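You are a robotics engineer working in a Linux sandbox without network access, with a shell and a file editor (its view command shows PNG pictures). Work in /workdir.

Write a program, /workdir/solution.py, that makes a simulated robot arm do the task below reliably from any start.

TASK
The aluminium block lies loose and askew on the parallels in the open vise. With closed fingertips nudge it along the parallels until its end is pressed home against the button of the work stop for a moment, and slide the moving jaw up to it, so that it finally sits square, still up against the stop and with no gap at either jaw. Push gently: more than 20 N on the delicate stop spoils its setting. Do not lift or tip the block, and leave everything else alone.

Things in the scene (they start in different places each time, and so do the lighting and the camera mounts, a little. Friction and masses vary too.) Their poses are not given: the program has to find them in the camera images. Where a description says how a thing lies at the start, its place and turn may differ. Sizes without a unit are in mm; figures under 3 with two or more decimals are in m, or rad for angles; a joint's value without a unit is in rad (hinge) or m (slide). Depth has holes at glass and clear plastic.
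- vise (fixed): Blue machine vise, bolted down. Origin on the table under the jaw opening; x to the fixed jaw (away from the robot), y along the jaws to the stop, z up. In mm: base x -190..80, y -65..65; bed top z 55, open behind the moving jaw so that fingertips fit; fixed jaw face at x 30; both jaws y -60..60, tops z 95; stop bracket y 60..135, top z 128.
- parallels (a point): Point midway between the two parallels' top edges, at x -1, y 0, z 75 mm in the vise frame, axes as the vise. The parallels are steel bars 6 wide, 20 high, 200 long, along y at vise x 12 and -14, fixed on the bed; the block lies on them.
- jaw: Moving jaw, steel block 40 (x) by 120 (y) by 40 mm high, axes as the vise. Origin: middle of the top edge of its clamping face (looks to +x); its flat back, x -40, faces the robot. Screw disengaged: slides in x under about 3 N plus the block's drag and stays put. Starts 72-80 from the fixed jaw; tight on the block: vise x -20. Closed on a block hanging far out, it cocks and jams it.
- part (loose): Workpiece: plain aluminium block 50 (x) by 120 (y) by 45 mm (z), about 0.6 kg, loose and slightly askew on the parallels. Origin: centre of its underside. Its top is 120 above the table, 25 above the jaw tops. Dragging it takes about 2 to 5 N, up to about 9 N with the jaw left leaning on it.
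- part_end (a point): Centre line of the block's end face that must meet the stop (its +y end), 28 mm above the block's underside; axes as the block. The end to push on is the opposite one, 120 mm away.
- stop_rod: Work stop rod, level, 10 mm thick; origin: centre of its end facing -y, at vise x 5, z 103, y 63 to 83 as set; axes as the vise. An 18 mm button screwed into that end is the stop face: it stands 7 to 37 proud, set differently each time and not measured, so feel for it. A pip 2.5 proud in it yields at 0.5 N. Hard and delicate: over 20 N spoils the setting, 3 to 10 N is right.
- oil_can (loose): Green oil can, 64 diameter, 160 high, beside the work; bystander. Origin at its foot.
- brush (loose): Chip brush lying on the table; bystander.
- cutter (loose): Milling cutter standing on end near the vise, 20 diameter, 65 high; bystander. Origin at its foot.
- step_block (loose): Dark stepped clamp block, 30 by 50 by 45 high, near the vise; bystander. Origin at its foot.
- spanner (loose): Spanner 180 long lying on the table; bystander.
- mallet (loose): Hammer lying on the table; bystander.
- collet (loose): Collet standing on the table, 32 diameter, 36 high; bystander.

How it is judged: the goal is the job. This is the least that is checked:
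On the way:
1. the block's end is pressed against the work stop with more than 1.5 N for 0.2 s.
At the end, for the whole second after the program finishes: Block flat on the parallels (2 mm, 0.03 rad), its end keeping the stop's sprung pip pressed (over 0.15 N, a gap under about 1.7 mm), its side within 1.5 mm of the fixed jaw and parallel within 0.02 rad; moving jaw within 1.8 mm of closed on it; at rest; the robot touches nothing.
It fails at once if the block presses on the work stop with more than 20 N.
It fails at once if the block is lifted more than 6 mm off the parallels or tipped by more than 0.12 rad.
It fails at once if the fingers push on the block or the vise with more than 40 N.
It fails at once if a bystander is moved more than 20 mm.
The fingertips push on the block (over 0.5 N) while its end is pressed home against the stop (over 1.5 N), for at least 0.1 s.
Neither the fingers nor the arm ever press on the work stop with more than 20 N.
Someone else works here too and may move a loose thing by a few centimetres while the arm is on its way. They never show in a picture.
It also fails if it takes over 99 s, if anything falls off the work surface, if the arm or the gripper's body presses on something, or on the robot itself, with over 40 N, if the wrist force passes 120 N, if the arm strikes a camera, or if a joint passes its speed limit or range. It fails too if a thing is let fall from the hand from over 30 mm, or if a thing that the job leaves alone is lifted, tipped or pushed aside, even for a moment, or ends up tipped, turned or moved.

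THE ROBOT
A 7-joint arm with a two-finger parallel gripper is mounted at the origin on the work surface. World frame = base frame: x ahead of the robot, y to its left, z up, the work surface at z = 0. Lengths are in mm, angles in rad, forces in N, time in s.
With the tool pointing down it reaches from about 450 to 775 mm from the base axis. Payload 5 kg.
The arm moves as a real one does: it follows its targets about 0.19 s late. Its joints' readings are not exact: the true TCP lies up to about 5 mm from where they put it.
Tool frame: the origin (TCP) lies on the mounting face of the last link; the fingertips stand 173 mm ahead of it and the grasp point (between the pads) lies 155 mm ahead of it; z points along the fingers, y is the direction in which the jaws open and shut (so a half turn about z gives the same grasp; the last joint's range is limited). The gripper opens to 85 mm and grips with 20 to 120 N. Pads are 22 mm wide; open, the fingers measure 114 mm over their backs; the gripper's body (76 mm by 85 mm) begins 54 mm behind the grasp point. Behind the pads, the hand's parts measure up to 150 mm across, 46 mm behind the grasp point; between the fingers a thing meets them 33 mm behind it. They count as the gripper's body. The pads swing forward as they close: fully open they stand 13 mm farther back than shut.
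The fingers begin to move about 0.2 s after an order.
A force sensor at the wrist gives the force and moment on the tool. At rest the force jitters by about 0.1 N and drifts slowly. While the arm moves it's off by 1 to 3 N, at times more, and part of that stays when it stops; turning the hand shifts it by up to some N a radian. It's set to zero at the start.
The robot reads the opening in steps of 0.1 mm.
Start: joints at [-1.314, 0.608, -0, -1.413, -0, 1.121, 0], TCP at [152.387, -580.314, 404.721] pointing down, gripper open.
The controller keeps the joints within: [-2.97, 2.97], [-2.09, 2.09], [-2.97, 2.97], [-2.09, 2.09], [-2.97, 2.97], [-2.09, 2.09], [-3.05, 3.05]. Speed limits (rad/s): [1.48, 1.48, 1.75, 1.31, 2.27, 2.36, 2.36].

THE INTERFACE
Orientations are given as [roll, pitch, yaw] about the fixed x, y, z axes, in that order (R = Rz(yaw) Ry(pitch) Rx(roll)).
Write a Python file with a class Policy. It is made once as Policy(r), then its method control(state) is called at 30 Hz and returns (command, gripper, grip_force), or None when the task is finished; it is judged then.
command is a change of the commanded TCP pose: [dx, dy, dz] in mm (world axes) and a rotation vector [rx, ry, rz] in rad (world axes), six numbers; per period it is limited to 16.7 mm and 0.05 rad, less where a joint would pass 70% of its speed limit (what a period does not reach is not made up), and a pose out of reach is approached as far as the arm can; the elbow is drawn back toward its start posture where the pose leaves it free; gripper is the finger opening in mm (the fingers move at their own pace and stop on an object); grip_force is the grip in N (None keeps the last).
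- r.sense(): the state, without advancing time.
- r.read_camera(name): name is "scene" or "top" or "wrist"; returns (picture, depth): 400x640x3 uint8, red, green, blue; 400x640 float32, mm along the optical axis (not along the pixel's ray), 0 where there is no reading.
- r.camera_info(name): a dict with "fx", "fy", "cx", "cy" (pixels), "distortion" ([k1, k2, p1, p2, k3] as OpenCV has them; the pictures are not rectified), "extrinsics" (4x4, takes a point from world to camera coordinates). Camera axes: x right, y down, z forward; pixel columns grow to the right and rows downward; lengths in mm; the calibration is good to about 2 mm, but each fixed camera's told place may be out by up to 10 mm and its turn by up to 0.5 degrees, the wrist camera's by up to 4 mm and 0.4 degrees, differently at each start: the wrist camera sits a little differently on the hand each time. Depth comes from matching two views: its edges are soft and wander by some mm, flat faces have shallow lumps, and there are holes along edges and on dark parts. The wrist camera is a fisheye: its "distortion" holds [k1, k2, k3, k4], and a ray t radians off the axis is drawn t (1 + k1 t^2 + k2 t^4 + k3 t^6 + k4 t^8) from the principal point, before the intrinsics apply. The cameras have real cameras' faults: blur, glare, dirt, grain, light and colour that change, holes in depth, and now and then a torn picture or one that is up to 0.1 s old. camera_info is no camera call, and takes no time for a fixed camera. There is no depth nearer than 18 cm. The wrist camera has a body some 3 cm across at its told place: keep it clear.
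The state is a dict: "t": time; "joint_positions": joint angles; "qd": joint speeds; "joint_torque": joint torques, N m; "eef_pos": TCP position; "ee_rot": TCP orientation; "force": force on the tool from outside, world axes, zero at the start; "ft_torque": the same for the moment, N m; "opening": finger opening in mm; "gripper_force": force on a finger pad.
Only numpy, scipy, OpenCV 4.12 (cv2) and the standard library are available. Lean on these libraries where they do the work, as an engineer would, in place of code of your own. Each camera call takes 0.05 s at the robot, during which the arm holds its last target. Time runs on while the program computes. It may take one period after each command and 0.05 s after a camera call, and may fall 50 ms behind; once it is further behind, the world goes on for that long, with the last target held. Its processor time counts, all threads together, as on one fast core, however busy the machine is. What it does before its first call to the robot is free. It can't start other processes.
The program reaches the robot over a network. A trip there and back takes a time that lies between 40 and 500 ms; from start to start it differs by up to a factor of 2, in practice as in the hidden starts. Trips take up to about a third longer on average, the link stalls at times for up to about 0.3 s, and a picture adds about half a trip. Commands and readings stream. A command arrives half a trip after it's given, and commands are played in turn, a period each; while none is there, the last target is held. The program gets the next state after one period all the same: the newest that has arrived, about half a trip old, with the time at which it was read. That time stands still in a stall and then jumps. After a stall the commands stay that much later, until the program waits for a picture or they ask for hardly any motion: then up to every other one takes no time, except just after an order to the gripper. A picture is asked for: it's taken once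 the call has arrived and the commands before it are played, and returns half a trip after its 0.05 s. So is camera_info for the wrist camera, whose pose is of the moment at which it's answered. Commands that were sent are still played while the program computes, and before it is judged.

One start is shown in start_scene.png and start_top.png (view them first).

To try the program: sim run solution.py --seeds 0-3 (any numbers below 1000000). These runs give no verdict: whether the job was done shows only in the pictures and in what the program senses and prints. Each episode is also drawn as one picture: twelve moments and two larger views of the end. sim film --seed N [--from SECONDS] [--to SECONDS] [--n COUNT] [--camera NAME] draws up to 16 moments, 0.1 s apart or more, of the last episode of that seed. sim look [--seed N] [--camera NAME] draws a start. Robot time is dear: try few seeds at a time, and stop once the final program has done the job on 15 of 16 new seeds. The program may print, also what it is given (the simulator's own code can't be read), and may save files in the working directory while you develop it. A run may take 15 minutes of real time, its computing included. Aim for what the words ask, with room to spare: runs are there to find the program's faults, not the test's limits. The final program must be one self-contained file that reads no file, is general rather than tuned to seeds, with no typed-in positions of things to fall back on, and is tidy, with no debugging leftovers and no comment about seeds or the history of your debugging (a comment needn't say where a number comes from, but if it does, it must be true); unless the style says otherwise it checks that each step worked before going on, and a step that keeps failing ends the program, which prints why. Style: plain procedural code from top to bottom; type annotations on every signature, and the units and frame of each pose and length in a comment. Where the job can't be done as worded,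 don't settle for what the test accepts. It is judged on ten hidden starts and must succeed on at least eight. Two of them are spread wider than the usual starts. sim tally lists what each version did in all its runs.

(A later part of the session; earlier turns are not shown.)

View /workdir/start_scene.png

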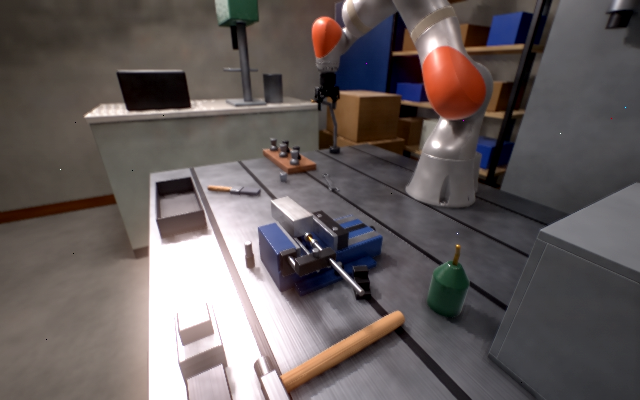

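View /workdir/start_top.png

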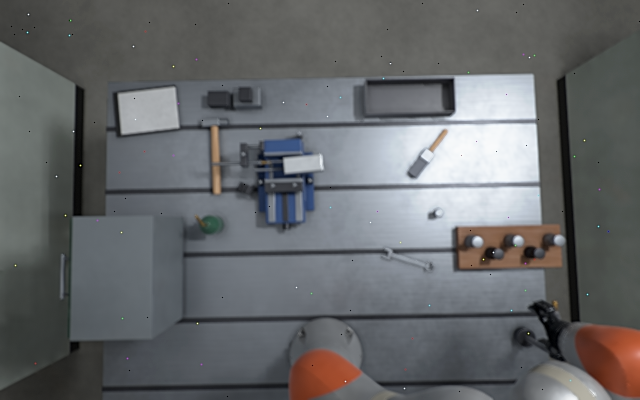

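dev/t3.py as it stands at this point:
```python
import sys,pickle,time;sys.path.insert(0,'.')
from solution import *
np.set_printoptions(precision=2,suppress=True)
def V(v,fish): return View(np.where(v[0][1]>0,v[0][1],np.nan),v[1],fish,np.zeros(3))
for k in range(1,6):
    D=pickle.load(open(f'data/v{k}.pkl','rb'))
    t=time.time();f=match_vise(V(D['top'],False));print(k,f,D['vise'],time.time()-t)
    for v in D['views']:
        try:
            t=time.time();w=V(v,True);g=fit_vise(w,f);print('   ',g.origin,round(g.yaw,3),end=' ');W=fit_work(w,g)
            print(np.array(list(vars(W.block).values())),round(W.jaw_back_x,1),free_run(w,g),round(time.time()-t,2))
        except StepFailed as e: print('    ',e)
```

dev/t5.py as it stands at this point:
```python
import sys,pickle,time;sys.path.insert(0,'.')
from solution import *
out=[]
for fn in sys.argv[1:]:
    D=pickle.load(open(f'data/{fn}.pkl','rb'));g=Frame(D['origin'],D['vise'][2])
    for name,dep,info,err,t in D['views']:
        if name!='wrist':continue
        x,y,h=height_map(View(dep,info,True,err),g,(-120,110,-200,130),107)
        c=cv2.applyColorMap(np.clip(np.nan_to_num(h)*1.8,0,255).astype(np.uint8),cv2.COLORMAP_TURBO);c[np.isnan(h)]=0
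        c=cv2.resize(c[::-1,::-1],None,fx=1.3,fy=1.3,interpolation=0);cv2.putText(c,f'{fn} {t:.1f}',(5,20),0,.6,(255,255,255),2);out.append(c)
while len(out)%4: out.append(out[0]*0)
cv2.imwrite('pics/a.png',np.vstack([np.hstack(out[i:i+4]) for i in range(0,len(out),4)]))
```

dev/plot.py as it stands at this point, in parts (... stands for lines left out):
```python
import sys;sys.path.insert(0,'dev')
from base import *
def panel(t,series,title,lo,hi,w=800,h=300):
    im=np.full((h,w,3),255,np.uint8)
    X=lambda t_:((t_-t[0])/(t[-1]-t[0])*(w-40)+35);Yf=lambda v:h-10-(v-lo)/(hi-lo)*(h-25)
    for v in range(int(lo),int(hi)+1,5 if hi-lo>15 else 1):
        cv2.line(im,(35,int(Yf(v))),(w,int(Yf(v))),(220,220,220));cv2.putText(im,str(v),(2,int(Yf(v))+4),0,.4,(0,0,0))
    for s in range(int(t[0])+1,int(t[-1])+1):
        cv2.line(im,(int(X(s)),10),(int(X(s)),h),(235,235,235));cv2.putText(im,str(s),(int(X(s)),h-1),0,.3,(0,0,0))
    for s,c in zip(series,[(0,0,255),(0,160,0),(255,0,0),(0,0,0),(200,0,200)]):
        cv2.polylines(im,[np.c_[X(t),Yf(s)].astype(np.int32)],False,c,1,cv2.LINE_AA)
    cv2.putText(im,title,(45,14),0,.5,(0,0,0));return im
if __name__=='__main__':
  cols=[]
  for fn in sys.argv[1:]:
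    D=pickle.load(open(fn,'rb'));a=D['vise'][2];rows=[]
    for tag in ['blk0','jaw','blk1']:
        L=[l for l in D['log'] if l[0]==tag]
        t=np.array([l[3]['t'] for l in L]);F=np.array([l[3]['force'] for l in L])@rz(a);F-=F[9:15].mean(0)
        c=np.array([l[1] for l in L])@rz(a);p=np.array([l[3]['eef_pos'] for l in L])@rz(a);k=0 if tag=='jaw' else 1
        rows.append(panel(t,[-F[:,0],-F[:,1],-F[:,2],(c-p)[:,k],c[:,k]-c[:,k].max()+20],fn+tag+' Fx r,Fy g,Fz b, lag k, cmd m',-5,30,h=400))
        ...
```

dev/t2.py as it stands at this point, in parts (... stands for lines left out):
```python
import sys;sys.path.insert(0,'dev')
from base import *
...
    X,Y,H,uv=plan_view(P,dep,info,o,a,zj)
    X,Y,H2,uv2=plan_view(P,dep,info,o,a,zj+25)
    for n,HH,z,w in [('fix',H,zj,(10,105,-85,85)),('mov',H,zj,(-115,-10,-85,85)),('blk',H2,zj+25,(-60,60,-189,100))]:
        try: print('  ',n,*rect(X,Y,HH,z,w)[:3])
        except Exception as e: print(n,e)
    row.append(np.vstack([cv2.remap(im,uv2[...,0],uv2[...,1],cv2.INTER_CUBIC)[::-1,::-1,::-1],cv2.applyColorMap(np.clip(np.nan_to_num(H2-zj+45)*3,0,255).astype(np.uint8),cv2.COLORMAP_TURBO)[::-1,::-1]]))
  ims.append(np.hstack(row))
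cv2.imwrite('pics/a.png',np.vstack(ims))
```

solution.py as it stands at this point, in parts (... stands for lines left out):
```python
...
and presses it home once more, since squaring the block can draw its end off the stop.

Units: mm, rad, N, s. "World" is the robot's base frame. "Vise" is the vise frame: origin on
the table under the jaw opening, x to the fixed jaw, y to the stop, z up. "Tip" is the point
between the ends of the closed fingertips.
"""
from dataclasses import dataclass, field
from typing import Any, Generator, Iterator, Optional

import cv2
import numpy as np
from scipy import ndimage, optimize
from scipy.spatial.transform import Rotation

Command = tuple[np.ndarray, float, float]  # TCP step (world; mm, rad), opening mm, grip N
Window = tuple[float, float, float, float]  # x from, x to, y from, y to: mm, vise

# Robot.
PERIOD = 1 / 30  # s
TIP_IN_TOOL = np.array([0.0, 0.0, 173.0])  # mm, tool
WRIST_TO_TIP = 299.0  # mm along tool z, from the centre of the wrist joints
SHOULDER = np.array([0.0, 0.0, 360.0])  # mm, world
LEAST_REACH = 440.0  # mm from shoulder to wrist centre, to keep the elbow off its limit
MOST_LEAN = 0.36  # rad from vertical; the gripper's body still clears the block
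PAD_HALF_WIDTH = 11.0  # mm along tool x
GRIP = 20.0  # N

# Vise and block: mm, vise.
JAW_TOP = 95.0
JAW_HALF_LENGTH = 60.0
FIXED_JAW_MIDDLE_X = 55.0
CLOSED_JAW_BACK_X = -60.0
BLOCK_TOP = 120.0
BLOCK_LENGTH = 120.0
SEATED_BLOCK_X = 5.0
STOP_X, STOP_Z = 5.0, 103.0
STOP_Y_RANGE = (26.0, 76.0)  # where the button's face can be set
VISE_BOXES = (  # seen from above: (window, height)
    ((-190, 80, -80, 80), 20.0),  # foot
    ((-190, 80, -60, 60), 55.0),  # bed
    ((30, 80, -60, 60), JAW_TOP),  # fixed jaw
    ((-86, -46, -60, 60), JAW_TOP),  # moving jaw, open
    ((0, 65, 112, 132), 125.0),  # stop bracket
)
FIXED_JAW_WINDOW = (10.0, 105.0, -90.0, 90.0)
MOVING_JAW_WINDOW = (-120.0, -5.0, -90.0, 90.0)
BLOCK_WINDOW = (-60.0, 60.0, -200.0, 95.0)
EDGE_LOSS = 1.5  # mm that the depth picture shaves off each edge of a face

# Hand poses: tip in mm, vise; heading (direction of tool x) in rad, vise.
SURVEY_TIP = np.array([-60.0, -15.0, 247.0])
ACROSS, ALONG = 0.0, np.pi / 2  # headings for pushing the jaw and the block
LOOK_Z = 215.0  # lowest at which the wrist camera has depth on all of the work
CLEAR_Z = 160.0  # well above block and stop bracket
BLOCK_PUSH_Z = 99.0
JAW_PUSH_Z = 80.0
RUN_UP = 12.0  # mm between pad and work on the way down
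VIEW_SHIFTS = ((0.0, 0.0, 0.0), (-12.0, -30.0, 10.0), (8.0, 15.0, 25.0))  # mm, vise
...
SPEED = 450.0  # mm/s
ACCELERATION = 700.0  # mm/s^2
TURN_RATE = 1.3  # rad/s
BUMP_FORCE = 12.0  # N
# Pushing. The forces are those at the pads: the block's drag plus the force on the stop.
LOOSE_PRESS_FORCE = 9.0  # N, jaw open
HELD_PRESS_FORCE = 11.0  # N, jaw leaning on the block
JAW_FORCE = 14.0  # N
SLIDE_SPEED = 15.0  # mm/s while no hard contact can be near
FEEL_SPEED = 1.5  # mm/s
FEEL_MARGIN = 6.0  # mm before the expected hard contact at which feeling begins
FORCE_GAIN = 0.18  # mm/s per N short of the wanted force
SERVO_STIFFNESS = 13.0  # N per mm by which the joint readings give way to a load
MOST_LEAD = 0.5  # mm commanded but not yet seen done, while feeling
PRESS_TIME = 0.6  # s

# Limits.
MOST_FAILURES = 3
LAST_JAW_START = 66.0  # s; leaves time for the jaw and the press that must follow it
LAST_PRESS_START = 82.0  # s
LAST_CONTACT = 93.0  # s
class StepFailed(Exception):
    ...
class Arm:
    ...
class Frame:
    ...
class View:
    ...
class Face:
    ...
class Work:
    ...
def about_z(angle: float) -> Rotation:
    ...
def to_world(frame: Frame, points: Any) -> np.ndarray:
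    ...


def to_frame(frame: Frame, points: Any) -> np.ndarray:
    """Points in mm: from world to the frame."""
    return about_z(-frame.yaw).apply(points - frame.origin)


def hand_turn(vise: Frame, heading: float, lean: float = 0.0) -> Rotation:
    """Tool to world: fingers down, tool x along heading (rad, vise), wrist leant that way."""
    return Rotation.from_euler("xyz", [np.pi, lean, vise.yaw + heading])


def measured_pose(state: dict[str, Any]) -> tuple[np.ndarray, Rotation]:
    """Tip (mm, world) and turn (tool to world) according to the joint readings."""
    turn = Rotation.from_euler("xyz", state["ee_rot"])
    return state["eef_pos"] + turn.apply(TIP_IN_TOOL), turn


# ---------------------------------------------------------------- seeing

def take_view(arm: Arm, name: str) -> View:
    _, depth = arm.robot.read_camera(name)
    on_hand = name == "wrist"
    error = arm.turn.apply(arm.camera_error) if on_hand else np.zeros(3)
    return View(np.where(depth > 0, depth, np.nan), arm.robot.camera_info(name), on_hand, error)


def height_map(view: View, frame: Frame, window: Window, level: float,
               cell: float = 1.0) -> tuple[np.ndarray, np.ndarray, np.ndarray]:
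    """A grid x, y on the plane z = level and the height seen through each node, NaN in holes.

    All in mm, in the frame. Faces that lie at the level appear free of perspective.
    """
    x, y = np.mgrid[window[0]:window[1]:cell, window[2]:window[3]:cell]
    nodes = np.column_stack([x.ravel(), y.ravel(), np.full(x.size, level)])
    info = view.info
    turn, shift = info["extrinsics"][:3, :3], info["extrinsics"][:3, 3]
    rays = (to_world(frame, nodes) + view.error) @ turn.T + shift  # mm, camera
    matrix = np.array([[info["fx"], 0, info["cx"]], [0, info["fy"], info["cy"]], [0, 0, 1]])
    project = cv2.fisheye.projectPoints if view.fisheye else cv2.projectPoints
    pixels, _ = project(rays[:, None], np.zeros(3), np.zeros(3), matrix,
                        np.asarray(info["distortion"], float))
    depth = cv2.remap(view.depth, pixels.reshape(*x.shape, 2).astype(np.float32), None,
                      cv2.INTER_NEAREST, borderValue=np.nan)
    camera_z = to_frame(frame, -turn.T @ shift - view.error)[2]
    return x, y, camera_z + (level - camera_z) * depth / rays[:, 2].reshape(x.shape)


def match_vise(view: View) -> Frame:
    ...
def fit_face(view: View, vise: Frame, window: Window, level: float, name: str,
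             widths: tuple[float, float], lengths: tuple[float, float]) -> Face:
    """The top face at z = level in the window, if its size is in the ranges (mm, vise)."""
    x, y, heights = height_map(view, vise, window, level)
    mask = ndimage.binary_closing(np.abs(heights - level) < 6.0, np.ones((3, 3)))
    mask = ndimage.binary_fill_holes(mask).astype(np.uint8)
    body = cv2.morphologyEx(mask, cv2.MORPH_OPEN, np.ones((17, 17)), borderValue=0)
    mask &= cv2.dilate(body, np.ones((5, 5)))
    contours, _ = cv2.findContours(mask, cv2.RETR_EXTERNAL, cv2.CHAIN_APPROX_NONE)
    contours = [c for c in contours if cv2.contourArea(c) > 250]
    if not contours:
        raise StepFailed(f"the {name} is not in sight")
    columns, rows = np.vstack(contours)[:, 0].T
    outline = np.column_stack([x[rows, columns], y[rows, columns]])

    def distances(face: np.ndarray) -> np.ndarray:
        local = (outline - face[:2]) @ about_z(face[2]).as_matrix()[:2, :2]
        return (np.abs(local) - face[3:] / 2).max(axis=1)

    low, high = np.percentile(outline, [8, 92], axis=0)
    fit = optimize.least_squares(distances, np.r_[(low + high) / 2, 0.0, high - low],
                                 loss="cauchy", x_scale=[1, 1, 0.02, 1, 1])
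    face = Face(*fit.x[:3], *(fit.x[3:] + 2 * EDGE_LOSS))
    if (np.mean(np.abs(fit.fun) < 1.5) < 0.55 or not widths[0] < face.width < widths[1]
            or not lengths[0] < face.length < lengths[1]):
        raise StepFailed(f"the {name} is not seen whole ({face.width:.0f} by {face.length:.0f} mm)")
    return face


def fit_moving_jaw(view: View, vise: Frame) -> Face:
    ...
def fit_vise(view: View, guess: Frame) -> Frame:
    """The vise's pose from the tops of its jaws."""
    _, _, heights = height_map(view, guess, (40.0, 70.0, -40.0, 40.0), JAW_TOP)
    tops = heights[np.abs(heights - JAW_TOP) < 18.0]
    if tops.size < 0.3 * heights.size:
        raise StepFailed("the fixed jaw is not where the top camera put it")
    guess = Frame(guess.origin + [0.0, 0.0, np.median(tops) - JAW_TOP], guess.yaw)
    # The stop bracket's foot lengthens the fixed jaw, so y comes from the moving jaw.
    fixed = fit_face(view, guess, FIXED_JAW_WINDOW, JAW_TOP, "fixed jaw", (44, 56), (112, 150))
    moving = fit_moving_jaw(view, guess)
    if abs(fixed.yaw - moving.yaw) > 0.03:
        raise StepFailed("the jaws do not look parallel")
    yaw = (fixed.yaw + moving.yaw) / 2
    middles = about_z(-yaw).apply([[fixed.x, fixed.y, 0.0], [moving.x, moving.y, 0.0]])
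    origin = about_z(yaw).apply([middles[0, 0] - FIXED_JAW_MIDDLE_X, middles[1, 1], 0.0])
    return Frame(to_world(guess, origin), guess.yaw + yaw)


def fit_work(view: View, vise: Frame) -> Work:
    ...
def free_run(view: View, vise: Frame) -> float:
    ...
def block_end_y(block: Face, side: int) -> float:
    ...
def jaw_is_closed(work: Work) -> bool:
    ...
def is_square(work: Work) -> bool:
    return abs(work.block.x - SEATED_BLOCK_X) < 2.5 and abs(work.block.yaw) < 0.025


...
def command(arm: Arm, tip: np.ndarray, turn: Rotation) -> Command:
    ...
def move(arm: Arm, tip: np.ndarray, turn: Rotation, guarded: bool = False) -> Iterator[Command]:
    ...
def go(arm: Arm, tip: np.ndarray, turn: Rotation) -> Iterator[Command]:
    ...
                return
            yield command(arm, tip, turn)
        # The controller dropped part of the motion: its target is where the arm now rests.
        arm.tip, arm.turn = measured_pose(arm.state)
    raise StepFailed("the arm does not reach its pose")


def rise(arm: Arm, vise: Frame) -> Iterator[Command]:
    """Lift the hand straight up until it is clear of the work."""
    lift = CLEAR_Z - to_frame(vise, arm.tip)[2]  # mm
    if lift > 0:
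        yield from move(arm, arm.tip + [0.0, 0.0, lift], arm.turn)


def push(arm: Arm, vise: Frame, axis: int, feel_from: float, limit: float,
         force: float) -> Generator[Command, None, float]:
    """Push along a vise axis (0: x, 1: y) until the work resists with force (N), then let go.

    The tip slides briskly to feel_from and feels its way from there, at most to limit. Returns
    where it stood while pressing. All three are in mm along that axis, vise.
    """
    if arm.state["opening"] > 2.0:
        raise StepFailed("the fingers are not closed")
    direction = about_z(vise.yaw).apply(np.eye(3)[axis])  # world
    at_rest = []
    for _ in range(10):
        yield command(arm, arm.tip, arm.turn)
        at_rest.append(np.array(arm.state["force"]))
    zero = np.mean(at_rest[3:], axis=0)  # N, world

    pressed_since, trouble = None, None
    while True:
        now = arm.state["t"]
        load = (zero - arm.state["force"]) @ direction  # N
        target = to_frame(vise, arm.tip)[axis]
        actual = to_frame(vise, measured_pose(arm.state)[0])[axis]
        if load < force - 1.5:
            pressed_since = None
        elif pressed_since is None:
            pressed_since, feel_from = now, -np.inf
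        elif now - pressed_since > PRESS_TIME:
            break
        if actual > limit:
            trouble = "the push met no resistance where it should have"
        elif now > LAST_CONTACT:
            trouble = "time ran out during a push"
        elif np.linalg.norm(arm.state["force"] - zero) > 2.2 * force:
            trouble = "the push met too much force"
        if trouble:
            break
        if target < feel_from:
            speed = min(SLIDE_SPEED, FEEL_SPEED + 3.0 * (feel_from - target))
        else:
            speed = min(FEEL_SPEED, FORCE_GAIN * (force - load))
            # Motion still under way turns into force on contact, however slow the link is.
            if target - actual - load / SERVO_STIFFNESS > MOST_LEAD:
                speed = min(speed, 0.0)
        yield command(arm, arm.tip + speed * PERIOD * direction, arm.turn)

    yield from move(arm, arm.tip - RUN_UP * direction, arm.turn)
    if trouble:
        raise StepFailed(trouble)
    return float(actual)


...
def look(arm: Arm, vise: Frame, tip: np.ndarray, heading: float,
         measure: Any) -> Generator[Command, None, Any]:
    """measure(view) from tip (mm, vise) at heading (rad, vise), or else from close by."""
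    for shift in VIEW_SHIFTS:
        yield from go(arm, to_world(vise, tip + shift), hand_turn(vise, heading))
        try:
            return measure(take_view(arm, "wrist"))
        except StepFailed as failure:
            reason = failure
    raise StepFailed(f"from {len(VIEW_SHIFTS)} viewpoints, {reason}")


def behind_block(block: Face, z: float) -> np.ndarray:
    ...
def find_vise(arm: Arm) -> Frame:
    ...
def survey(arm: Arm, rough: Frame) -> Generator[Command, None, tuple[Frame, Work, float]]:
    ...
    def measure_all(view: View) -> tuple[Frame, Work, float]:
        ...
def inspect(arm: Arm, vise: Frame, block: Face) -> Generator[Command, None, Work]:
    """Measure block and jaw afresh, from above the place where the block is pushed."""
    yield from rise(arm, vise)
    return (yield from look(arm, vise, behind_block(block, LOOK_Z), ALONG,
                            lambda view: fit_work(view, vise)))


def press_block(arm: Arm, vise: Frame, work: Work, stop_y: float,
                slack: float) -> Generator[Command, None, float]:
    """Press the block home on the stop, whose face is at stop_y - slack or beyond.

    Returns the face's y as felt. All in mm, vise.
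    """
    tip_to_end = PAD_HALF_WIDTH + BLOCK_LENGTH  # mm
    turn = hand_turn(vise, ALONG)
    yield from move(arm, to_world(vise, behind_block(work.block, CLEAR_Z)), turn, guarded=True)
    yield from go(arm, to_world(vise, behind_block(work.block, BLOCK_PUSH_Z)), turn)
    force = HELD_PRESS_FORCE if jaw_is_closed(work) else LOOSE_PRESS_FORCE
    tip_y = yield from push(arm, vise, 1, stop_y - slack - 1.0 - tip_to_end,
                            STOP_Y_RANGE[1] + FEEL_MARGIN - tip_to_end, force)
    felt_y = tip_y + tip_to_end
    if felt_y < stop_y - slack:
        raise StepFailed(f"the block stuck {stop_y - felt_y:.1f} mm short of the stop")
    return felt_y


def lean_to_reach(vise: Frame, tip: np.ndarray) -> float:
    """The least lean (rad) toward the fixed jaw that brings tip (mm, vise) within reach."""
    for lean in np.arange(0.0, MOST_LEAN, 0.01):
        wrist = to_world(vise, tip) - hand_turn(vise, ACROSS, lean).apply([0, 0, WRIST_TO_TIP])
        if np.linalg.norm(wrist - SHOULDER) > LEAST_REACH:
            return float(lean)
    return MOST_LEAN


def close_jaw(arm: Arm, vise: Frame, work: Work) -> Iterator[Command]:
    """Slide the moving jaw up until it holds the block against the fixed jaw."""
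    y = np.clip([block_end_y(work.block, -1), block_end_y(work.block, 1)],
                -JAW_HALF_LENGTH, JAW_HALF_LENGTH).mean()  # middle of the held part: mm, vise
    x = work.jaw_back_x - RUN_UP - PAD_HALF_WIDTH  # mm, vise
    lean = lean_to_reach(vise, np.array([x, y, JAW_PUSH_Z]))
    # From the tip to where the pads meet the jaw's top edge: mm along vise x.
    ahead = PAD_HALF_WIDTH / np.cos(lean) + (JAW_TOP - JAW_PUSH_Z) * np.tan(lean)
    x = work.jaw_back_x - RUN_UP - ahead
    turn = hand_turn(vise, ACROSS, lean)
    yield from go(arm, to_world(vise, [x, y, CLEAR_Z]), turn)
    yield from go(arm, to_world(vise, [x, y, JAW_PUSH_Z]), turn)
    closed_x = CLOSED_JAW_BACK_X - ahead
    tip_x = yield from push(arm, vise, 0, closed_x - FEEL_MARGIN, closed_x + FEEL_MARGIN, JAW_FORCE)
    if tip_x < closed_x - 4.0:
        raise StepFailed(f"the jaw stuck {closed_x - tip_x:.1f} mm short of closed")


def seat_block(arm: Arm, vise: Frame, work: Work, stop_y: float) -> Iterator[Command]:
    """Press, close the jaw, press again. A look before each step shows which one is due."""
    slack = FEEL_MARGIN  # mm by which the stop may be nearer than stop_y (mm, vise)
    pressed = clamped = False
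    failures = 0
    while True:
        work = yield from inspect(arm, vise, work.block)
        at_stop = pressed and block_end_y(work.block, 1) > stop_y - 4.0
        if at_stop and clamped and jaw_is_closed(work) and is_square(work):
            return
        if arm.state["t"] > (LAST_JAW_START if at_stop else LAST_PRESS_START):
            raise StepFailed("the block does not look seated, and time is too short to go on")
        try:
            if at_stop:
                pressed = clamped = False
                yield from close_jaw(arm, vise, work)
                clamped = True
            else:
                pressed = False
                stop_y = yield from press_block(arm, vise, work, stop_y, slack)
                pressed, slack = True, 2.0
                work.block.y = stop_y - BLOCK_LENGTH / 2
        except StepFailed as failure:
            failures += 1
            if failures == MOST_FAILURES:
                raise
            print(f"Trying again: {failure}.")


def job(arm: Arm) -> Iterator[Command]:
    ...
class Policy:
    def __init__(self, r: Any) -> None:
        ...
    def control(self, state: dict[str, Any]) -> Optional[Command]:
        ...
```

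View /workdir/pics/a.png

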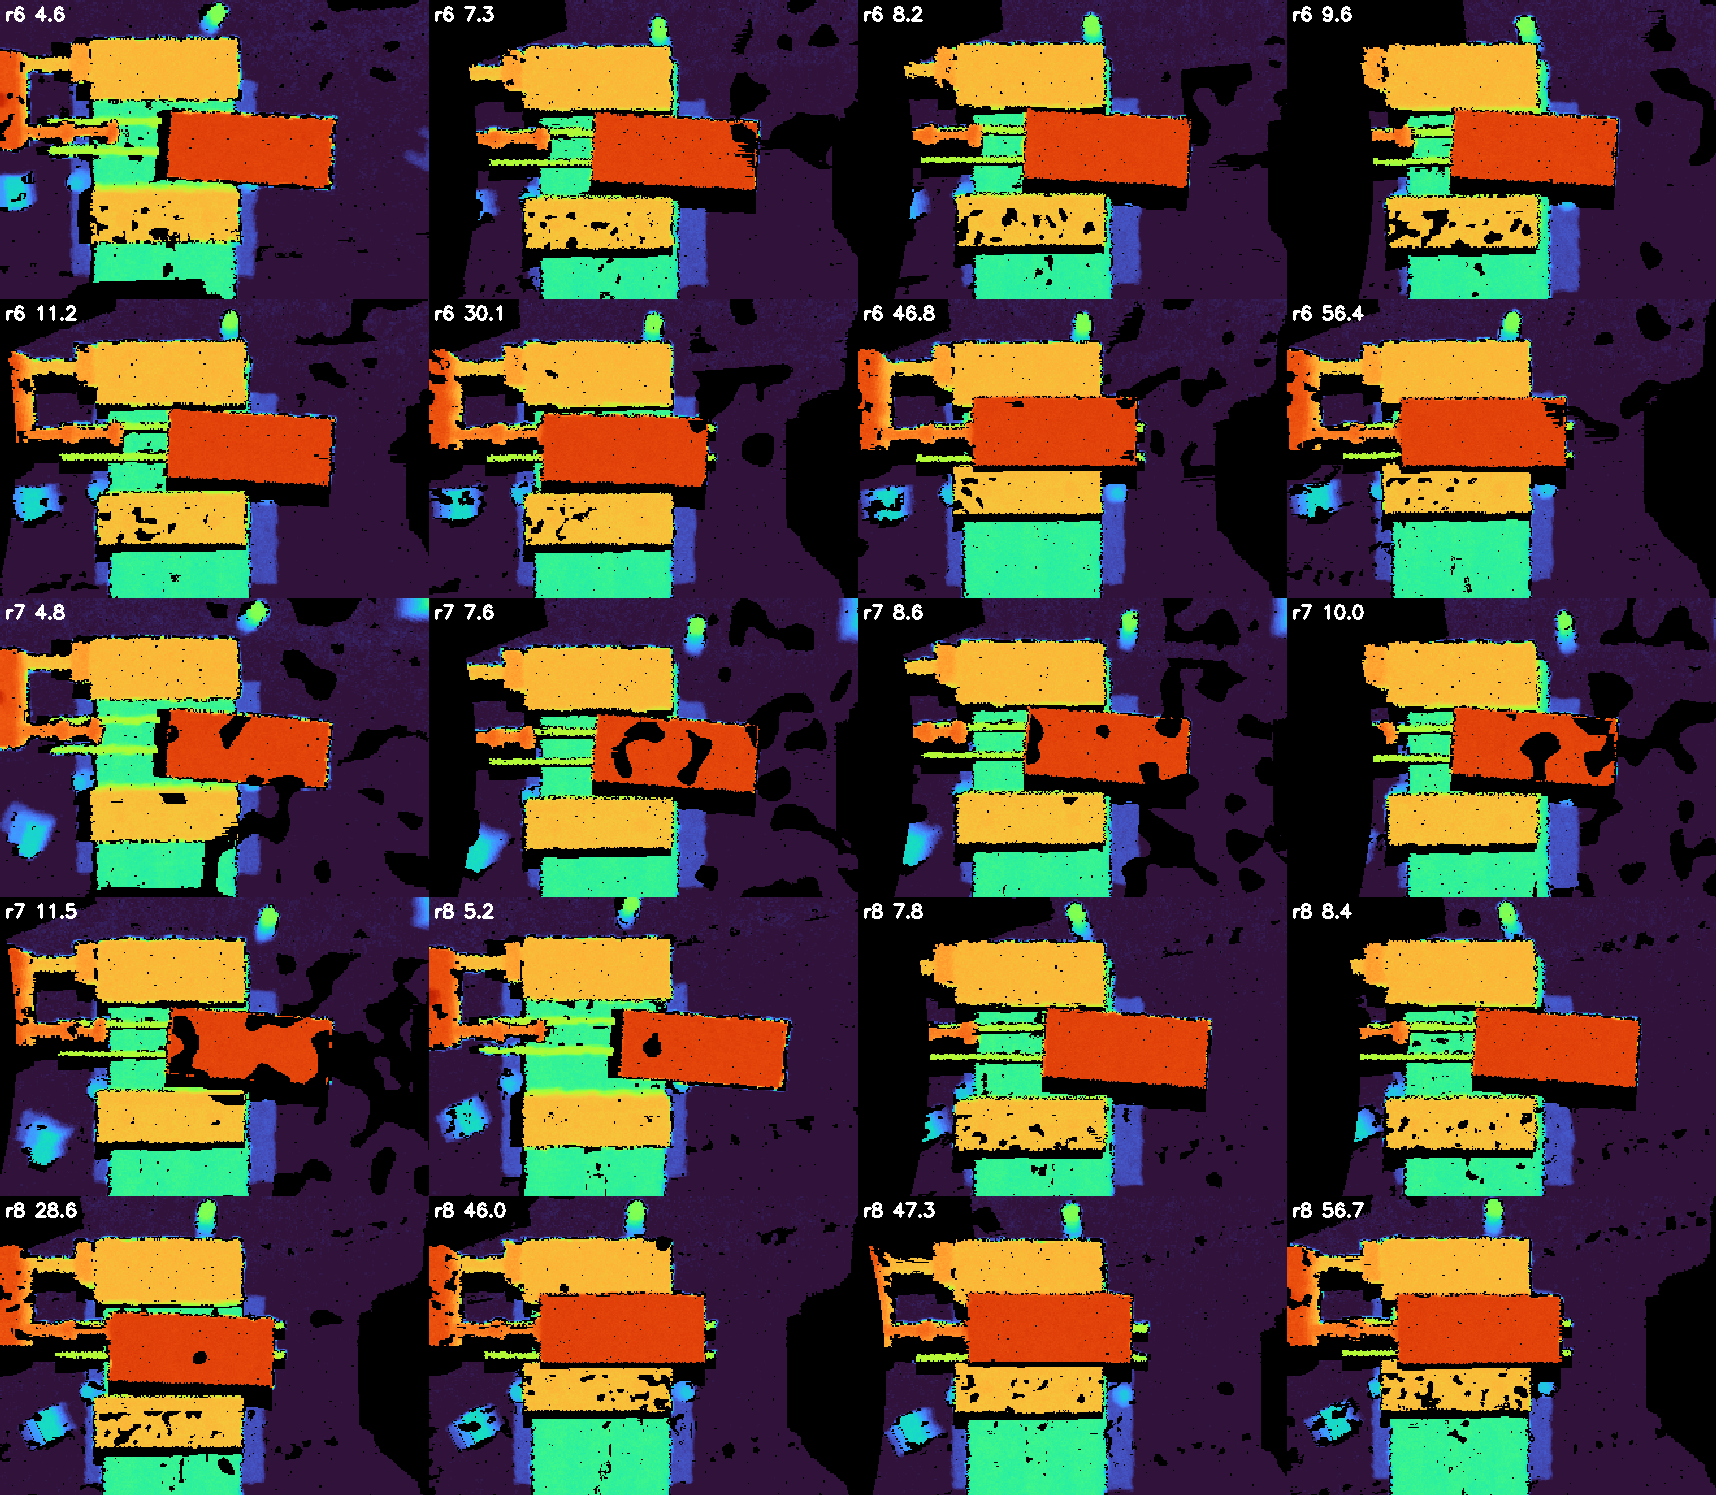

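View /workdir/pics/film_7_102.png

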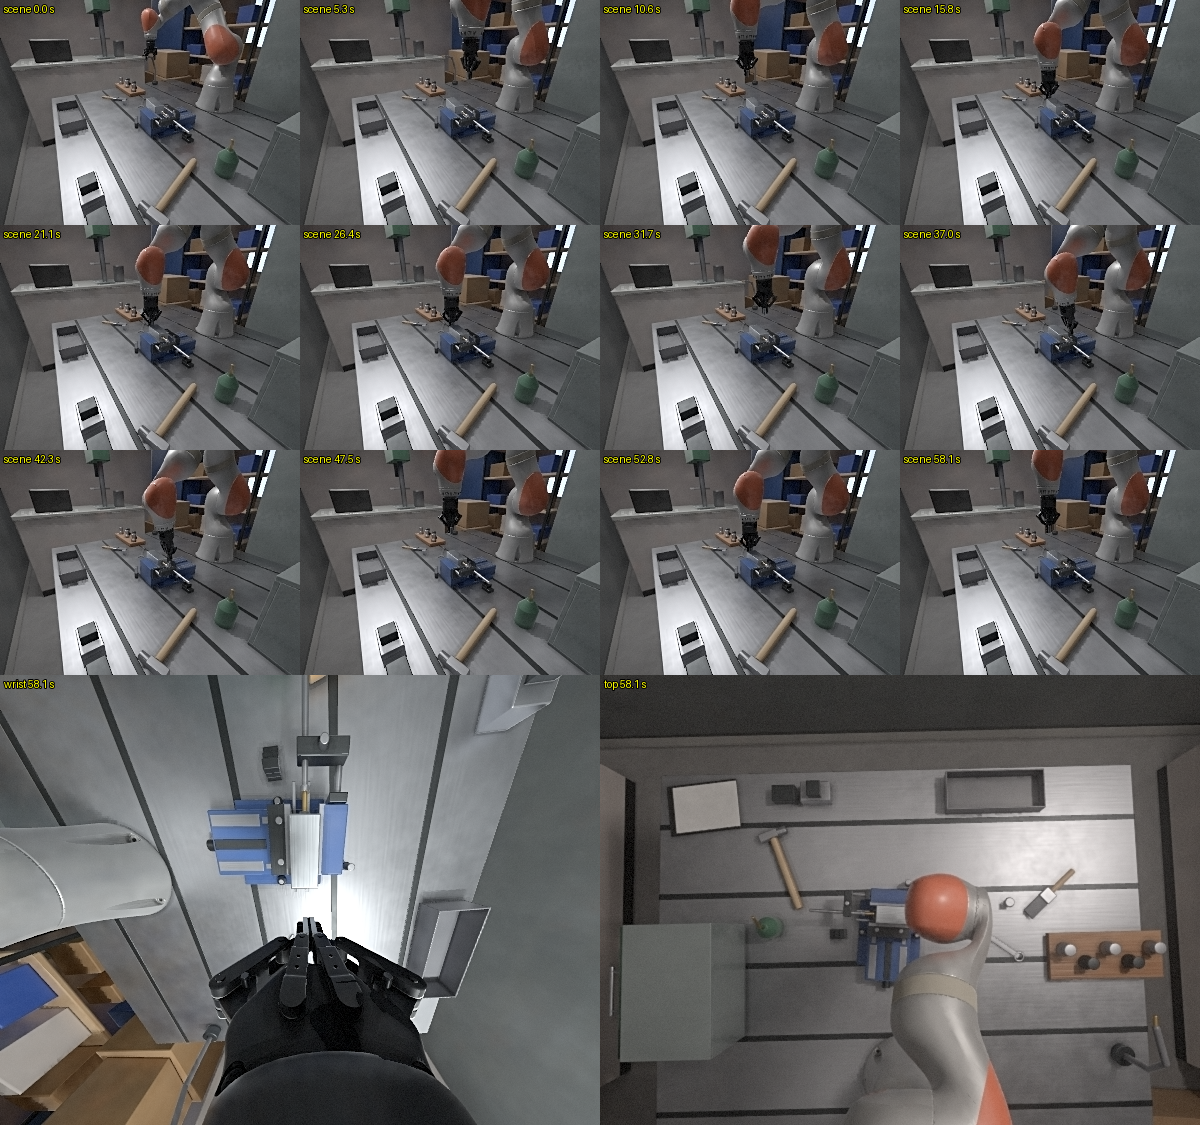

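```bash
cd /workdir; python3 - <<'E'
s=open('solution.py').read()
a=s.index('def take_view');b=s.index('def height_map')
s=s[:a]+'''def take_view(arm: Arm, name: str) -> View:
    """The mean of a few depth pictures: the holes differ from one to the next."""
    pictures = np.array([arm.robot.read_camera(name)[1] for _ in range(PICTURES_PER_VIEW)])
    depth = np.ma.masked_equal(pictures, 0).mean(axis=0).filled(np.nan).astype(np.float32)
    on_hand = name == "wrist"
    error = arm.turn.apply(arm.camera_error) if on_hand else np.zeros(3)
    return View(depth, arm.robot.camera_info(name), on_hand, error)


'''+s[b:]
s=s.replace('''EDGE_LOSS = 1.5''','''PICTURES_PER_VIEW = 3
EDGE_LOSS = 1.5''')
a=s.index('    mask = ndimage.binary_closing');b=s.index('    def distances')
s=s[:a]+'''    mask = ndimage.binary_closing(np.abs(heights - level) < 6.0, np.ones((3, 3)))
    mask = ndimage.binary_fill_holes(mask).astype(np.uint8)
    body = cv2.morphologyEx(mask, cv2.MORPH_OPEN, np.ones((9, 9)), borderValue=0)
    mask &= cv2.dilate(body, np.ones((5, 5)))  # drops the soft edges of other things
    contours, _ = cv2.findContours(mask, cv2.RETR_EXTERNAL, cv2.CHAIN_APPROX_NONE)
    if not contours:
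        raise StepFailed(f"the {name} is not in sight")
    border = np.vstack(contours)[:, 0]
    hull = cv2.convexHull(border)
    # Holes in the depth cut notches into the border; only what is near the hull is true edge.
    columns, rows = border[[cv2.pointPolygonTest(hull, p, True) < 3.0 for p in border.tolist()]].T
    outline = np.column_stack([x[rows, columns], y[rows, columns]])

'''+s[b:]
s=s.replace("low, high = np.percentile(outline, [8, 92], axis=0)","low, high = np.percentile(outline, [2, 98], axis=0)")
open('solution.py','w').write(s)
E
python3 dev/t3.py | grep -v "block is not seen whole"
cat > dev/t6.py <<'E'
import sys,pickle,time;sys.path.insert(0,'.')
from solution import *
np.set_printoptions(precision=3,suppress=True,linewidth=170)
for fn in sys.argv[1:]:
    D=pickle.load(open(f'data/{fn}.pkl','rb'));g=Frame(D['origin'],D['vise'][2]);print(fn)
    for name,dep,info,err,t in D['views']:
        if name!='wrist':continue
        w=View(dep,info,True,err);print('  %.1f'%t,end=' ')
        try: f=fit_vise(w,g);print(to_frame(g,f.origin).round(1),round(f.yaw-g.yaw,3),end=' ')
        except StepFailed as e: print(e,end=' ')
        try: W=fit_work(w,g);print(np.array(list(vars(W.block).values())),round(W.jaw_back_x,1),free_run(w,g))
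        except StepFailed as e: print(e)
E
python3 dev/t6.py r6 r7 r8
cat > dev/plot2.py <<'E'
import sys;sys.path.insert(0,'dev')
from plot import *
cols=[]
for fn in sys.argv[1:]:
    D=pickle.load(open(f'data/{fn}.pkl','rb'));a=D['vise'][2];rows=[]
    for tag in ['p0','p1','p2']:
        L=[l for l in D['log'] if l[0]==tag]
        t=np.array([l[3]['t'] for l in L]);F=np.array([l[3]['force'] for l in L])@rz(a);F-=F[3:10].mean(0)
        c=np.array([l[1] for l in L])@rz(a);p=np.array([l[3]['eef_pos']+Rot.from_euler('xyz',l[3]['ee_rot']).apply([0,0,173]) for l in L])@rz(a);k=D[tag]
        rows.append(panel(t,[-F[:,0],-F[:,1],-F[:,2],(c-p)[:,k],c[:,k]-c[:,k].max()+15],fn+tag+' Fx r,Fy g,Fz b, lag k, cmd m',-10,20,h=330,w=1700//len(sys.argv[1:])))
    cols.append(np.vstack(rows))
cv2.imwrite('pics/a.png',np.hstack(cols))
E
python3 dev/plot2.py r6 r8
```

View /workdir/pics/a.png

```text
1 Frame(origin=array([648., 132.,   0.]), yaw=0.20000000000000084) (np.float64(647.4385538968021), np.float64(129.47190662368), np.float64(0.1500000000000009)) 0.14632868766784668
    [654.98 118.37   5.68] 0.189 [ -6.06 -71.97   0.04  50.61 120.3 ] -86.0 35.0 0.05
     the fixed jaw is not seen whole (50 by 158 mm)
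     the fixed jaw is not seen whole (50 by 164 mm)
    [658.45 114.64   5.61] 0.183 [ -5.61 -71.58   0.04  50.4  119.62] -85.5 36.0 0.03
2 Frame(origin=array([612., -12.,   0.]), yaw=-0.14999999999999947) (np.float64(610.9015457362074), np.float64(-16.42299499230495), np.float64(-0.2099999999999994)) 0.1410055160522461
     the fixed jaw is not seen whole (49 by 159 mm)
     the fixed jaw is not seen whole (51 by 159 mm)
     the fixed jaw is not seen whole (51 by 160 mm)
    [599.8  -16.69   2.62] -0.159 [ -8.3  -78.24   0.02  50.72 120.01] -84.8 57.0 0.03
3 Frame(origin=array([524.,  68.,   0.]), yaw=6.661338147750939e-16) (np.float64(523.9775016874494), np.float64(68.50022498987525), np.float64(-0.02999999999999925)) 0.13592004776000977
    [524.3   74.65   6.24] 0.024 [ -5.77 -66.93  -0.01  50.74 119.45] -86.0 47.0 0.03
    [523.36  71.33   6.28] 0.039 [ -7.11 -66.2   -0.02  49.71 118.85] -87.1 46.0 0.03
4 Frame(origin=array([648., 132.,   0.]), yaw=0.20000000000000084) (np.float64(654.0235434947148), np.float64(118.30459884626731), np.float64(0.1939285827804127)) 0.14019489288330078
     the fixed jaw is not seen whole (50 by 164 mm)
     the fixed jaw is not seen whole (50 by 160 mm)
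     the fixed jaw is not seen whole (49 by 154 mm)
     the fixed jaw is not seen whole (49 by 153 mm)
     the fixed jaw is not seen whole (49 by 156 mm)
5 Frame(origin=array([612., -12.,   0.]), yaw=-0.14999999999999947) (np.float64(598.4341968347727), np.float64(-18.103683716155032), np.float64(-0.15549491453562886)) 0.1342921257019043
     the fixed jaw is not seen whole (50 by 157 mm)
     the fixed jaw is not seen whole (50 by 150 mm)
     the fixed jaw is not seen whole (50 by 157 mm)
     the fixed jaw is not seen whole (49 by 158 mm)
     the fixed jaw is not seen whole (49 by 157 mm)
r6
  4.6 [ 2.6  3.  -0. ] 0.005 [ -3.252 -58.617  -0.059  50.584 120.267] -80.0 38.0
  7.3 [-2.3  3.2 -0.1] 0.007 [ -7.316 -58.655  -0.063  51.198 118.938] -85.7 35.0
  8.2 [ 0.2  0.3 -0.1] 0.007 [ -4.876 -61.952  -0.062  50.961 121.361] -82.9 34.0
  9.6 [-0.2 -1.  -0.1] 0.005 [ -5.568 -62.183  -0.06   50.586 120.327] -83.5 32.0
  11.2 [ 0.1  0.  -0.3] 0.005 [ -4.904 -61.942  -0.054  50.583 121.018] -82.5 31.0
  30.1 [ 0.7  0.1 -0.1] 0.004 [ -6.668 -20.696  -0.035  50.767 121.43 ] -82.9 23.0
  46.8 [ 2.5  1.3 -0.1] 0.01 [  6.553 -21.372  -0.007  51.061 120.41 ] -58.4 23.0
  56.4 [ 2.5  0.5 -0.2] 0.009 [  6.295 -20.835   0.007  51.025 121.696] -58.3 23.0
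r7
  4.8 [ 1.9  4.3 -0. ] 0.001 [ -4.981 -57.771  -0.074  49.77  118.518] -81.0 50.0
  7.6 [-4.4  2.4 -0.3] 0.002 [-10.112 -60.306  -0.083  50.457 119.235] -87.2 37.0
  8.6 [ 0.4  0.3 -0.3] 0.003 [ -5.745 -63.749  -0.082  51.143 115.164] -83.1 41.0
  10.0 [-0.  -1.  -0.2] -0.001 [ -5.67  -61.857  -0.077  49.92  119.003] -83.2 37.0
  11.5 [ 0.4  1.3 -0.3] 0.002 the block is not seen whole (50 by 99 mm)
r8
  5.2 [1.1 0.8 0. ] 0.0 [ -6.339 -76.115  -0.075  50.142 120.241] -86.7 37.0
  7.8 [-0.6  1.1 -0.1] 0.002 [ -7.319 -76.491  -0.081  50.889 119.604] -89.0 36.0
  8.4 [ 0.3 -0.7 -0. ] -0.007 [ -6.765 -77.624  -0.074  50.764 119.809] -88.1 35.0
  28.6 [0.7 1.2 0. ] 0.001 [ -8.906 -17.595  -0.034  50.964 120.589] -87.6 23.0
  46.0 [0.9 2.3 0. ] 0.008 [  6.235 -18.791   0.002  51.369 121.534] -58.3 23.0
  47.3 [ 3.4  0.9 -0. ] 0.002 [  6.01  -18.864  -0.004  51.238 120.633] -58.4 23.0
  56.7 [ 2.7  1.2 -0.1] 0.007 [  6.75  -17.745   0.001  51.101 119.828] -58.3 23.0
```

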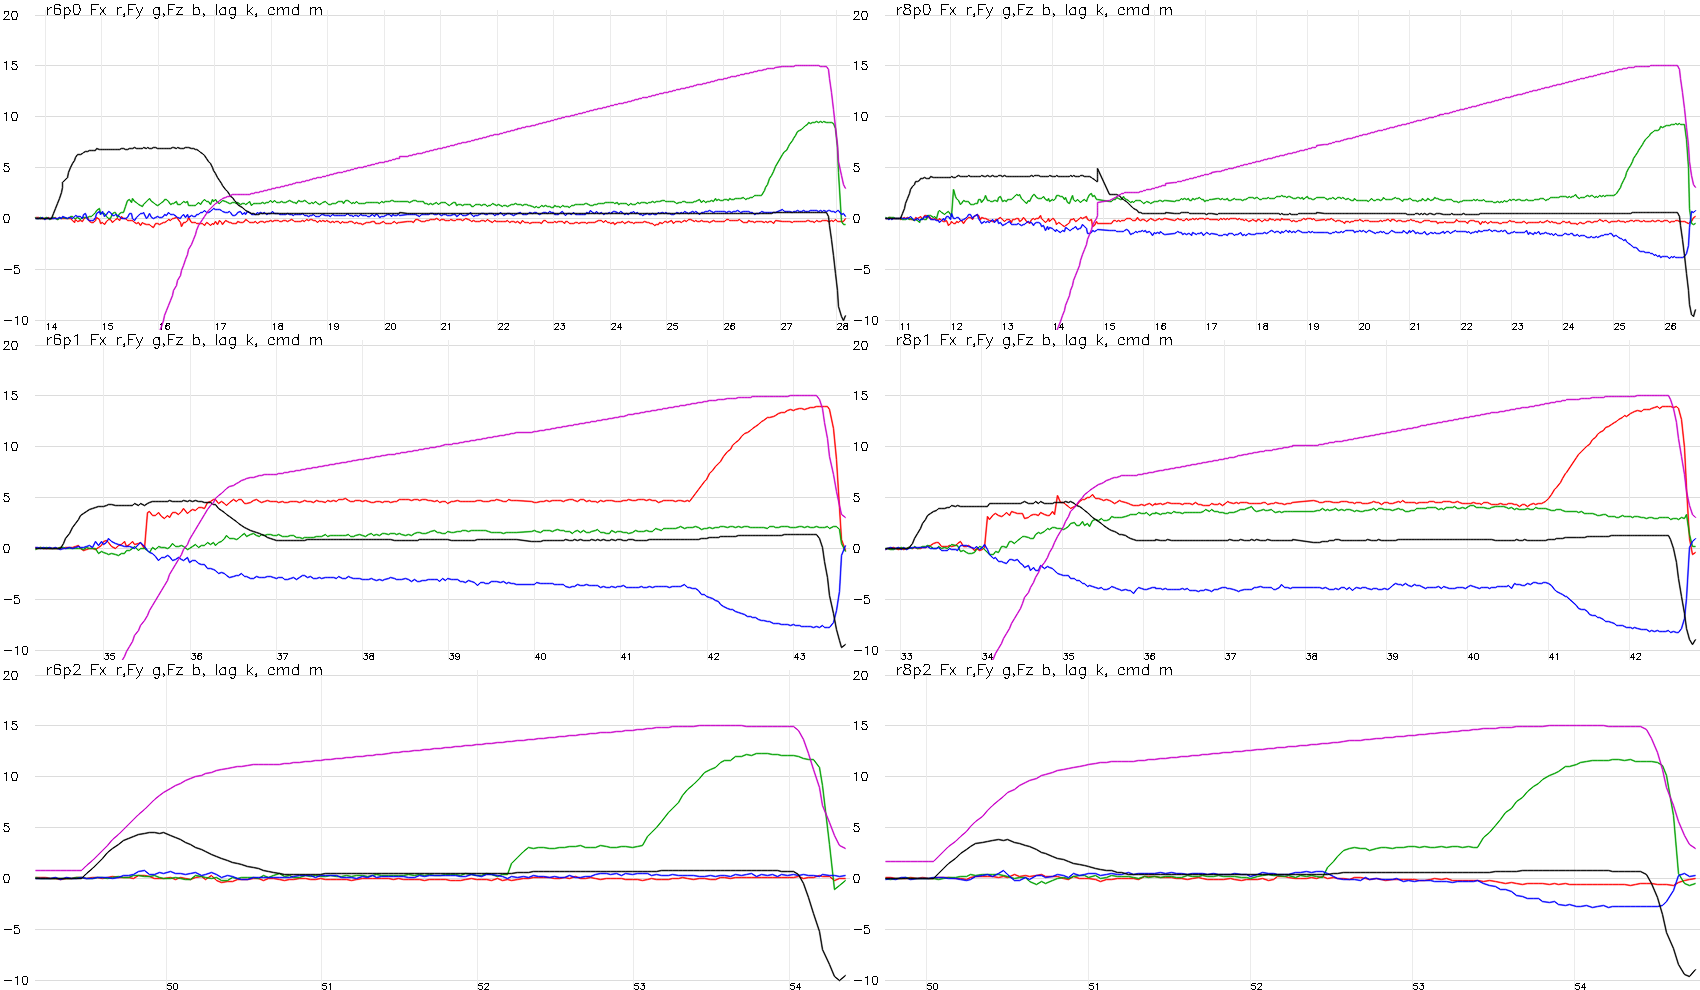

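```bash
cd /workdir; python3 - <<'E'
s=open('solution.py').read()
def rep(a,b):
    global s
    assert s.count(a)==1,a
    s=s.replace(a,b)
rep("(44, 56), (112, 150)","(44, 56), (112, 180)")
rep("# The stop bracket's foot lengthens","# The stop bracket lengthens")
rep("LEAST_REACH = 440.0  # mm from shoulder to wrist centre, to keep the elbow off its limit",
    "REACH = (440.0, 780.0)  # mm from shoulder to wrist centre: elbow neither folded nor straight")
a=s.index('def hand_turn');b=s.index('def measured_pose')
s=s[:a]+'''def hand_turn(vise: Frame, heading: float, lean: float) -> Rotation:
    """Tool to world: fingers down, tool x along heading, wrist leant to +x (rad, vise)."""
    return Rotation.from_euler("xzyz", [np.pi, heading, 0.0, 0.0][:1] + [0, 0, 0]) 


'''+s[b:]
rep('''    return Rotation.from_euler("xzyz", [np.pi, heading, 0.0, 0.0][:1] + [0, 0, 0]) 
''','''    return about_z(vise.yaw) * Rotation.from_euler("xzy", [np.pi, heading, lean])


def lean_to_reach(vise: Frame, tip: np.ndarray) -> float:
    """The least lean (rad, to vise +x) that brings tip (mm, vise) within easy reach."""
    leans = np.array(sorted(np.linspace(-MOST_LEAN, MOST_LEAN, 73), key=abs))
    wrists = tip + WRIST_TO_TIP * np.column_stack([np.sin(leans), 0 * leans, np.cos(leans)])
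    spans = np.linalg.norm(to_world(vise, wrists) - SHOULDER, axis=1)
    return float(leans[np.abs(spans - np.clip(spans, *REACH)).argmin()])
''')
a=s.index('def lean_to_reach',s.index('def press_block'));b=s.index('def close_jaw')
s=s[:a]+s[b:]
rep('''        yield from go(arm, to_world(vise, tip + shift), hand_turn(vise, heading))
''','''        turn = hand_turn(vise, heading, lean_to_reach(vise, tip + shift))
        yield from go(arm, to_world(vise, tip + shift), turn)
''')
rep('''    turn = hand_turn(vise, ALONG)
    yield from move(arm, to_world(vise, behind_block(work.block, CLEAR_Z)), turn, guarded=True)
    yield from go(arm, to_world(vise, behind_block(work.block, BLOCK_PUSH_Z)), turn)
''','''    start = behind_block(work.block, BLOCK_PUSH_Z)  # mm, vise
    lean = lean_to_reach(vise, start)
    start[0] -= (BLOCK_TOP - BLOCK_PUSH_Z) / 2 * np.tan(lean)  # keeps the contact on centre
    yield from come_down(arm, vise, start, hand_turn(vise, ALONG, lean))
''')
rep('''    x = work.jaw_back_x - RUN_UP - ahead
    turn = hand_turn(vise, ACROSS, lean)
    yield from go(arm, to_world(vise, [x, y, CLEAR_Z]), turn)
    yield from go(arm, to_world(vise, [x, y, JAW_PUSH_Z]), turn)
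''','''    start = np.array([work.jaw_back_x - RUN_UP - ahead, y, JAW_PUSH_Z])  # mm, vise
    yield from come_down(arm, vise, start, hand_turn(vise, ACROSS, lean))
''')
rep('''def rise(arm''','''def come_down(arm: Arm, vise: Frame, tip: np.ndarray, turn: Rotation) -> Iterator[Command]:
    """Reach tip (mm, vise) from straight above."""
    yield from go(arm, to_world(vise, [tip[0], tip[1], CLEAR_Z]), turn)
    yield from go(arm, to_world(vise, tip), turn)


def rise(arm''')
rep("pressed_since, feel_from = now, -np.inf","pressed_since = now")
rep("if target < feel_from:","if target < feel_from and pressed_since is None:")
rep("FORCE_GAIN = 0.18","FORCE_GAIN = 0.15")
rep("abs(work.block.x - SEATED_BLOCK_X) < 2.5 and","work.block.x > SEATED_BLOCK_X - 2.0 and")
rep("    slack = FEEL_MARGIN  # mm by","    slack = 4.0  # mm by")
rep("work.block.y = stop_y - BLOCK_LENGTH / 2","work.block.y = stop_y - BLOCK_LENGTH / 2  # where to look for it next")
rep("from typing import Any, Generator","from typing import Any, Callable, Generator")
rep("measure: Any)","measure: Callable[[View], Any])")
open('solution.py','w').write(s)
E
python3 dev/t3.py | grep -v "block is not seen whole"
cat > dev/x.py <<'E'
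REACH=(590.0,780.0); MOST_LEAN=0.25
_sb=seat_block
def seat_block(arm,vise,work,stop_y):
    yield from _sb(arm,vise,work,stop_y)
    for _ in range(120): yield command(arm,arm.tip,arm.turn)
    work=yield from inspect(arm,vise,Face(5,-10,0,50,120))
    yield from press_block(arm,vise,work,work.block.y+60,2.5)
E
cat solution.py dev/dbg.py > dev/run.py; cat dev/run.py dev/x.py > dev/runx.py; sim run dev/run.py --seeds 120; sim run dev/runx.py --seeds 3
```

```text
1 Frame(origin=array([648., 132.,   0.]), yaw=0.20000000000000084) (np.float64(647.4385538968021), np.float64(129.47190662368), np.float64(0.1500000000000009)) 0.12552309036254883
    [654.98 118.37   5.68] 0.189 [ -6.06 -71.97   0.04  50.61 120.3 ] -86.0 35.0 0.03
    [658.45 114.64   5.61] 0.183 [ -5.61 -71.58   0.04  50.4  119.62] -85.5 36.0 0.03
2 Frame(origin=array([612., -12.,   0.]), yaw=-0.14999999999999947) (np.float64(610.9015457362074), np.float64(-16.42299499230495), np.float64(-0.2099999999999994)) 0.12302994728088379
     the jaws do not look parallel
    [599.8  -16.69   2.62] -0.159 [ -8.3  -78.24   0.02  50.72 120.01] -84.8 57.0 0.03
3 Frame(origin=array([524.,  68.,   0.]), yaw=6.661338147750939e-16) (np.float64(523.9775016874494), np.float64(68.50022498987525), np.float64(-0.02999999999999925)) 0.1194608211517334
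    [524.3   74.65   6.24] 0.024 [ -5.77 -66.93  -0.01  50.74 119.45] -86.0 47.0 0.03
    [523.36  71.33   6.28] 0.039 [ -7.11 -66.2   -0.02  49.71 118.85] -87.1 46.0 0.03
4 Frame(origin=array([648., 132.,   0.]), yaw=0.20000000000000084) (np.float64(654.0235434947148), np.float64(118.30459884626731), np.float64(0.1939285827804127)) 0.12537550926208496
    [653.98 118.63   5.7 ] 0.196 [ -7.07 -72.74   0.02  49.33 120.93] -85.9 36.0 0.03
    [653.98 118.46   5.76] 0.194 [ -6.6  -72.27   0.03  48.65 119.95] -86.0 36.0 0.03
    [653.91 117.69   5.8 ] 0.189 [ -5.2  -20.5    0.01  50.   120.33] -85.9 23.0 0.03
    [654.15 117.78   5.82] 0.186 [  5.38 -22.07  -0.    49.94 120.64] -58.5 23.0 0.03
    [654.37 117.55   5.84] 0.184 [  5.17 -20.08  -0.    50.26 120.58] -59.3 23.0 0.03
5 Frame(origin=array([612., -12.,   0.]), yaw=-0.14999999999999947) (np.float64(598.4341968347727), np.float64(-18.103683716155032), np.float64(-0.15549491453562886)) 0.11834478378295898
    [598.54 -17.93   3.04] -0.155 [ -8.72 -79.47   0.01  50.47 121.32] -84.2 59.0 0.03
    [598.57 -17.76   3.17] -0.153 [ -8.92 -79.18   0.    50.67 121.06] -84.0 59.0 0.03
    [598.01 -18.35   3.2 ] -0.16 [ -5.92   4.92  -0.04  50.   120.87] -83.8 23.0 0.03
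    [598.3  -18.85   3.44] -0.159 [  5.17   4.23   0.    50.69 120.92] -59.3 23.0 0.02
    [598.35 -18.6    3.16] -0.16 [  5.32   5.    -0.    50.39 120.92] -59.4 23.0 0.03
seed 120: ran (61.45 s, 0.2 s of it while the program computed)
  peaks (forces smoothed over 0.04 s; joint_speed as a share of its limit): {'wrist_N': 19.12, 'joint_speed': 0.57}
  printed:
      t=5.2 block x -6.4 front -1.8 yaw -0.074 (48.6 x 120.3) jaw -83.5
      vise [672.94  78.79   5.02] 0.065 rough off [0.94 6.79] 0.07 cam [ 2.08 -3.94] stop 47.0
      t=9.6 block x -5.7 front -2.5 yaw -0.083 (50.7 x 119.9) jaw -83.2
      PUSH axis 1 t=28.1 felt 52.2 (10.2 after feel start) peak 8.7 norm 8.8, left -0.6 lean 0.00
      t=30.1 block x -7.9 front 51.7 yaw -0.047 (50.2 x 120.8) jaw -83.3
      PUSH axis 0 t=44.7 felt -59.3 (6.7 after feel start) peak 14.5 norm 19.4, left -0.8 lean 0.00
      t=47.9 block x 7.0 front 50.4 yaw -0.002 (51.0 x 120.0) jaw -58.3
      PUSH axis 1 t=57.4 felt 52.2 (3.0 after feel start) peak 10.9 norm 10.9, left -0.8 lean 0.00
      t=59.4 block x 6.5 front 51.6 yaw 0.004 (51.0 x 120.7) jaw -58.1
    Done: the block sits square in the closed vise, against the stop.
       /workdir/data/r9.pkl q4 min -1.60
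seed 120 drawn, picture: /workdir/pics/film_10_120.png
1 run
seed 3: ran (77.24 s, 0.19 s of it while the program computed)
  peaks (forces smoothed over 0.04 s; joint_speed as a share of its limit): {'wrist_N': 15.35, 'joint_speed': 0.58}
  printed:
      t=5.2 block x -7.0 front -7.4 yaw -0.013 (52.2 x 119.8) jaw -87.6
      vise [523.93  72.74   6.03] 0.038 rough off [-0.07  4.74] 0.04 cam [ 1.17 -2.53] stop 46.0
      t=10.0 block x -7.5 front -8.1 yaw -0.021 (50.1 x 119.9) jaw -87.7
      PUSH axis 1 t=29.4 felt 51.7 (10.7 after feel start) peak 9.4 norm 9.4, left -0.2 lean 0.21
      t=31.4 block x -8.6 front 51.0 yaw -0.006 (50.6 x 120.1) jaw -87.4
      PUSH axis 0 t=46.6 felt -63.1 (7.1 after feel start) peak 13.9 norm 15.7, left -0.4 lean 0.25
      t=49.8 block x 6.3 front 50.0 yaw -0.001 (51.5 x 120.6) jaw -58.3
      PUSH axis 1 t=58.8 felt 51.6 (2.9 after feel start) peak 11.3 norm 11.3, left 2.2 lean 0.19
      t=60.9 block x 6.2 front 51.1 yaw -0.002 (51.4 x 120.4) jaw -58.5
      t=66.3 block x 6.1 front 51.0 yaw 0.000 (51.1 x 120.9) jaw -58.5
      PUSH axis 1 t=75.8 felt 51.6 (4.0 after feel start) peak 11.4 norm 11.4, left -0.4 lean 0.19
    Done: the block sits square in the closed vise, against the stop.
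       /workdir/data/r10.pkl q4 min -1.87
seed 3 drawn, picture: /workdir/pics/film_11_3.png
1 run
```

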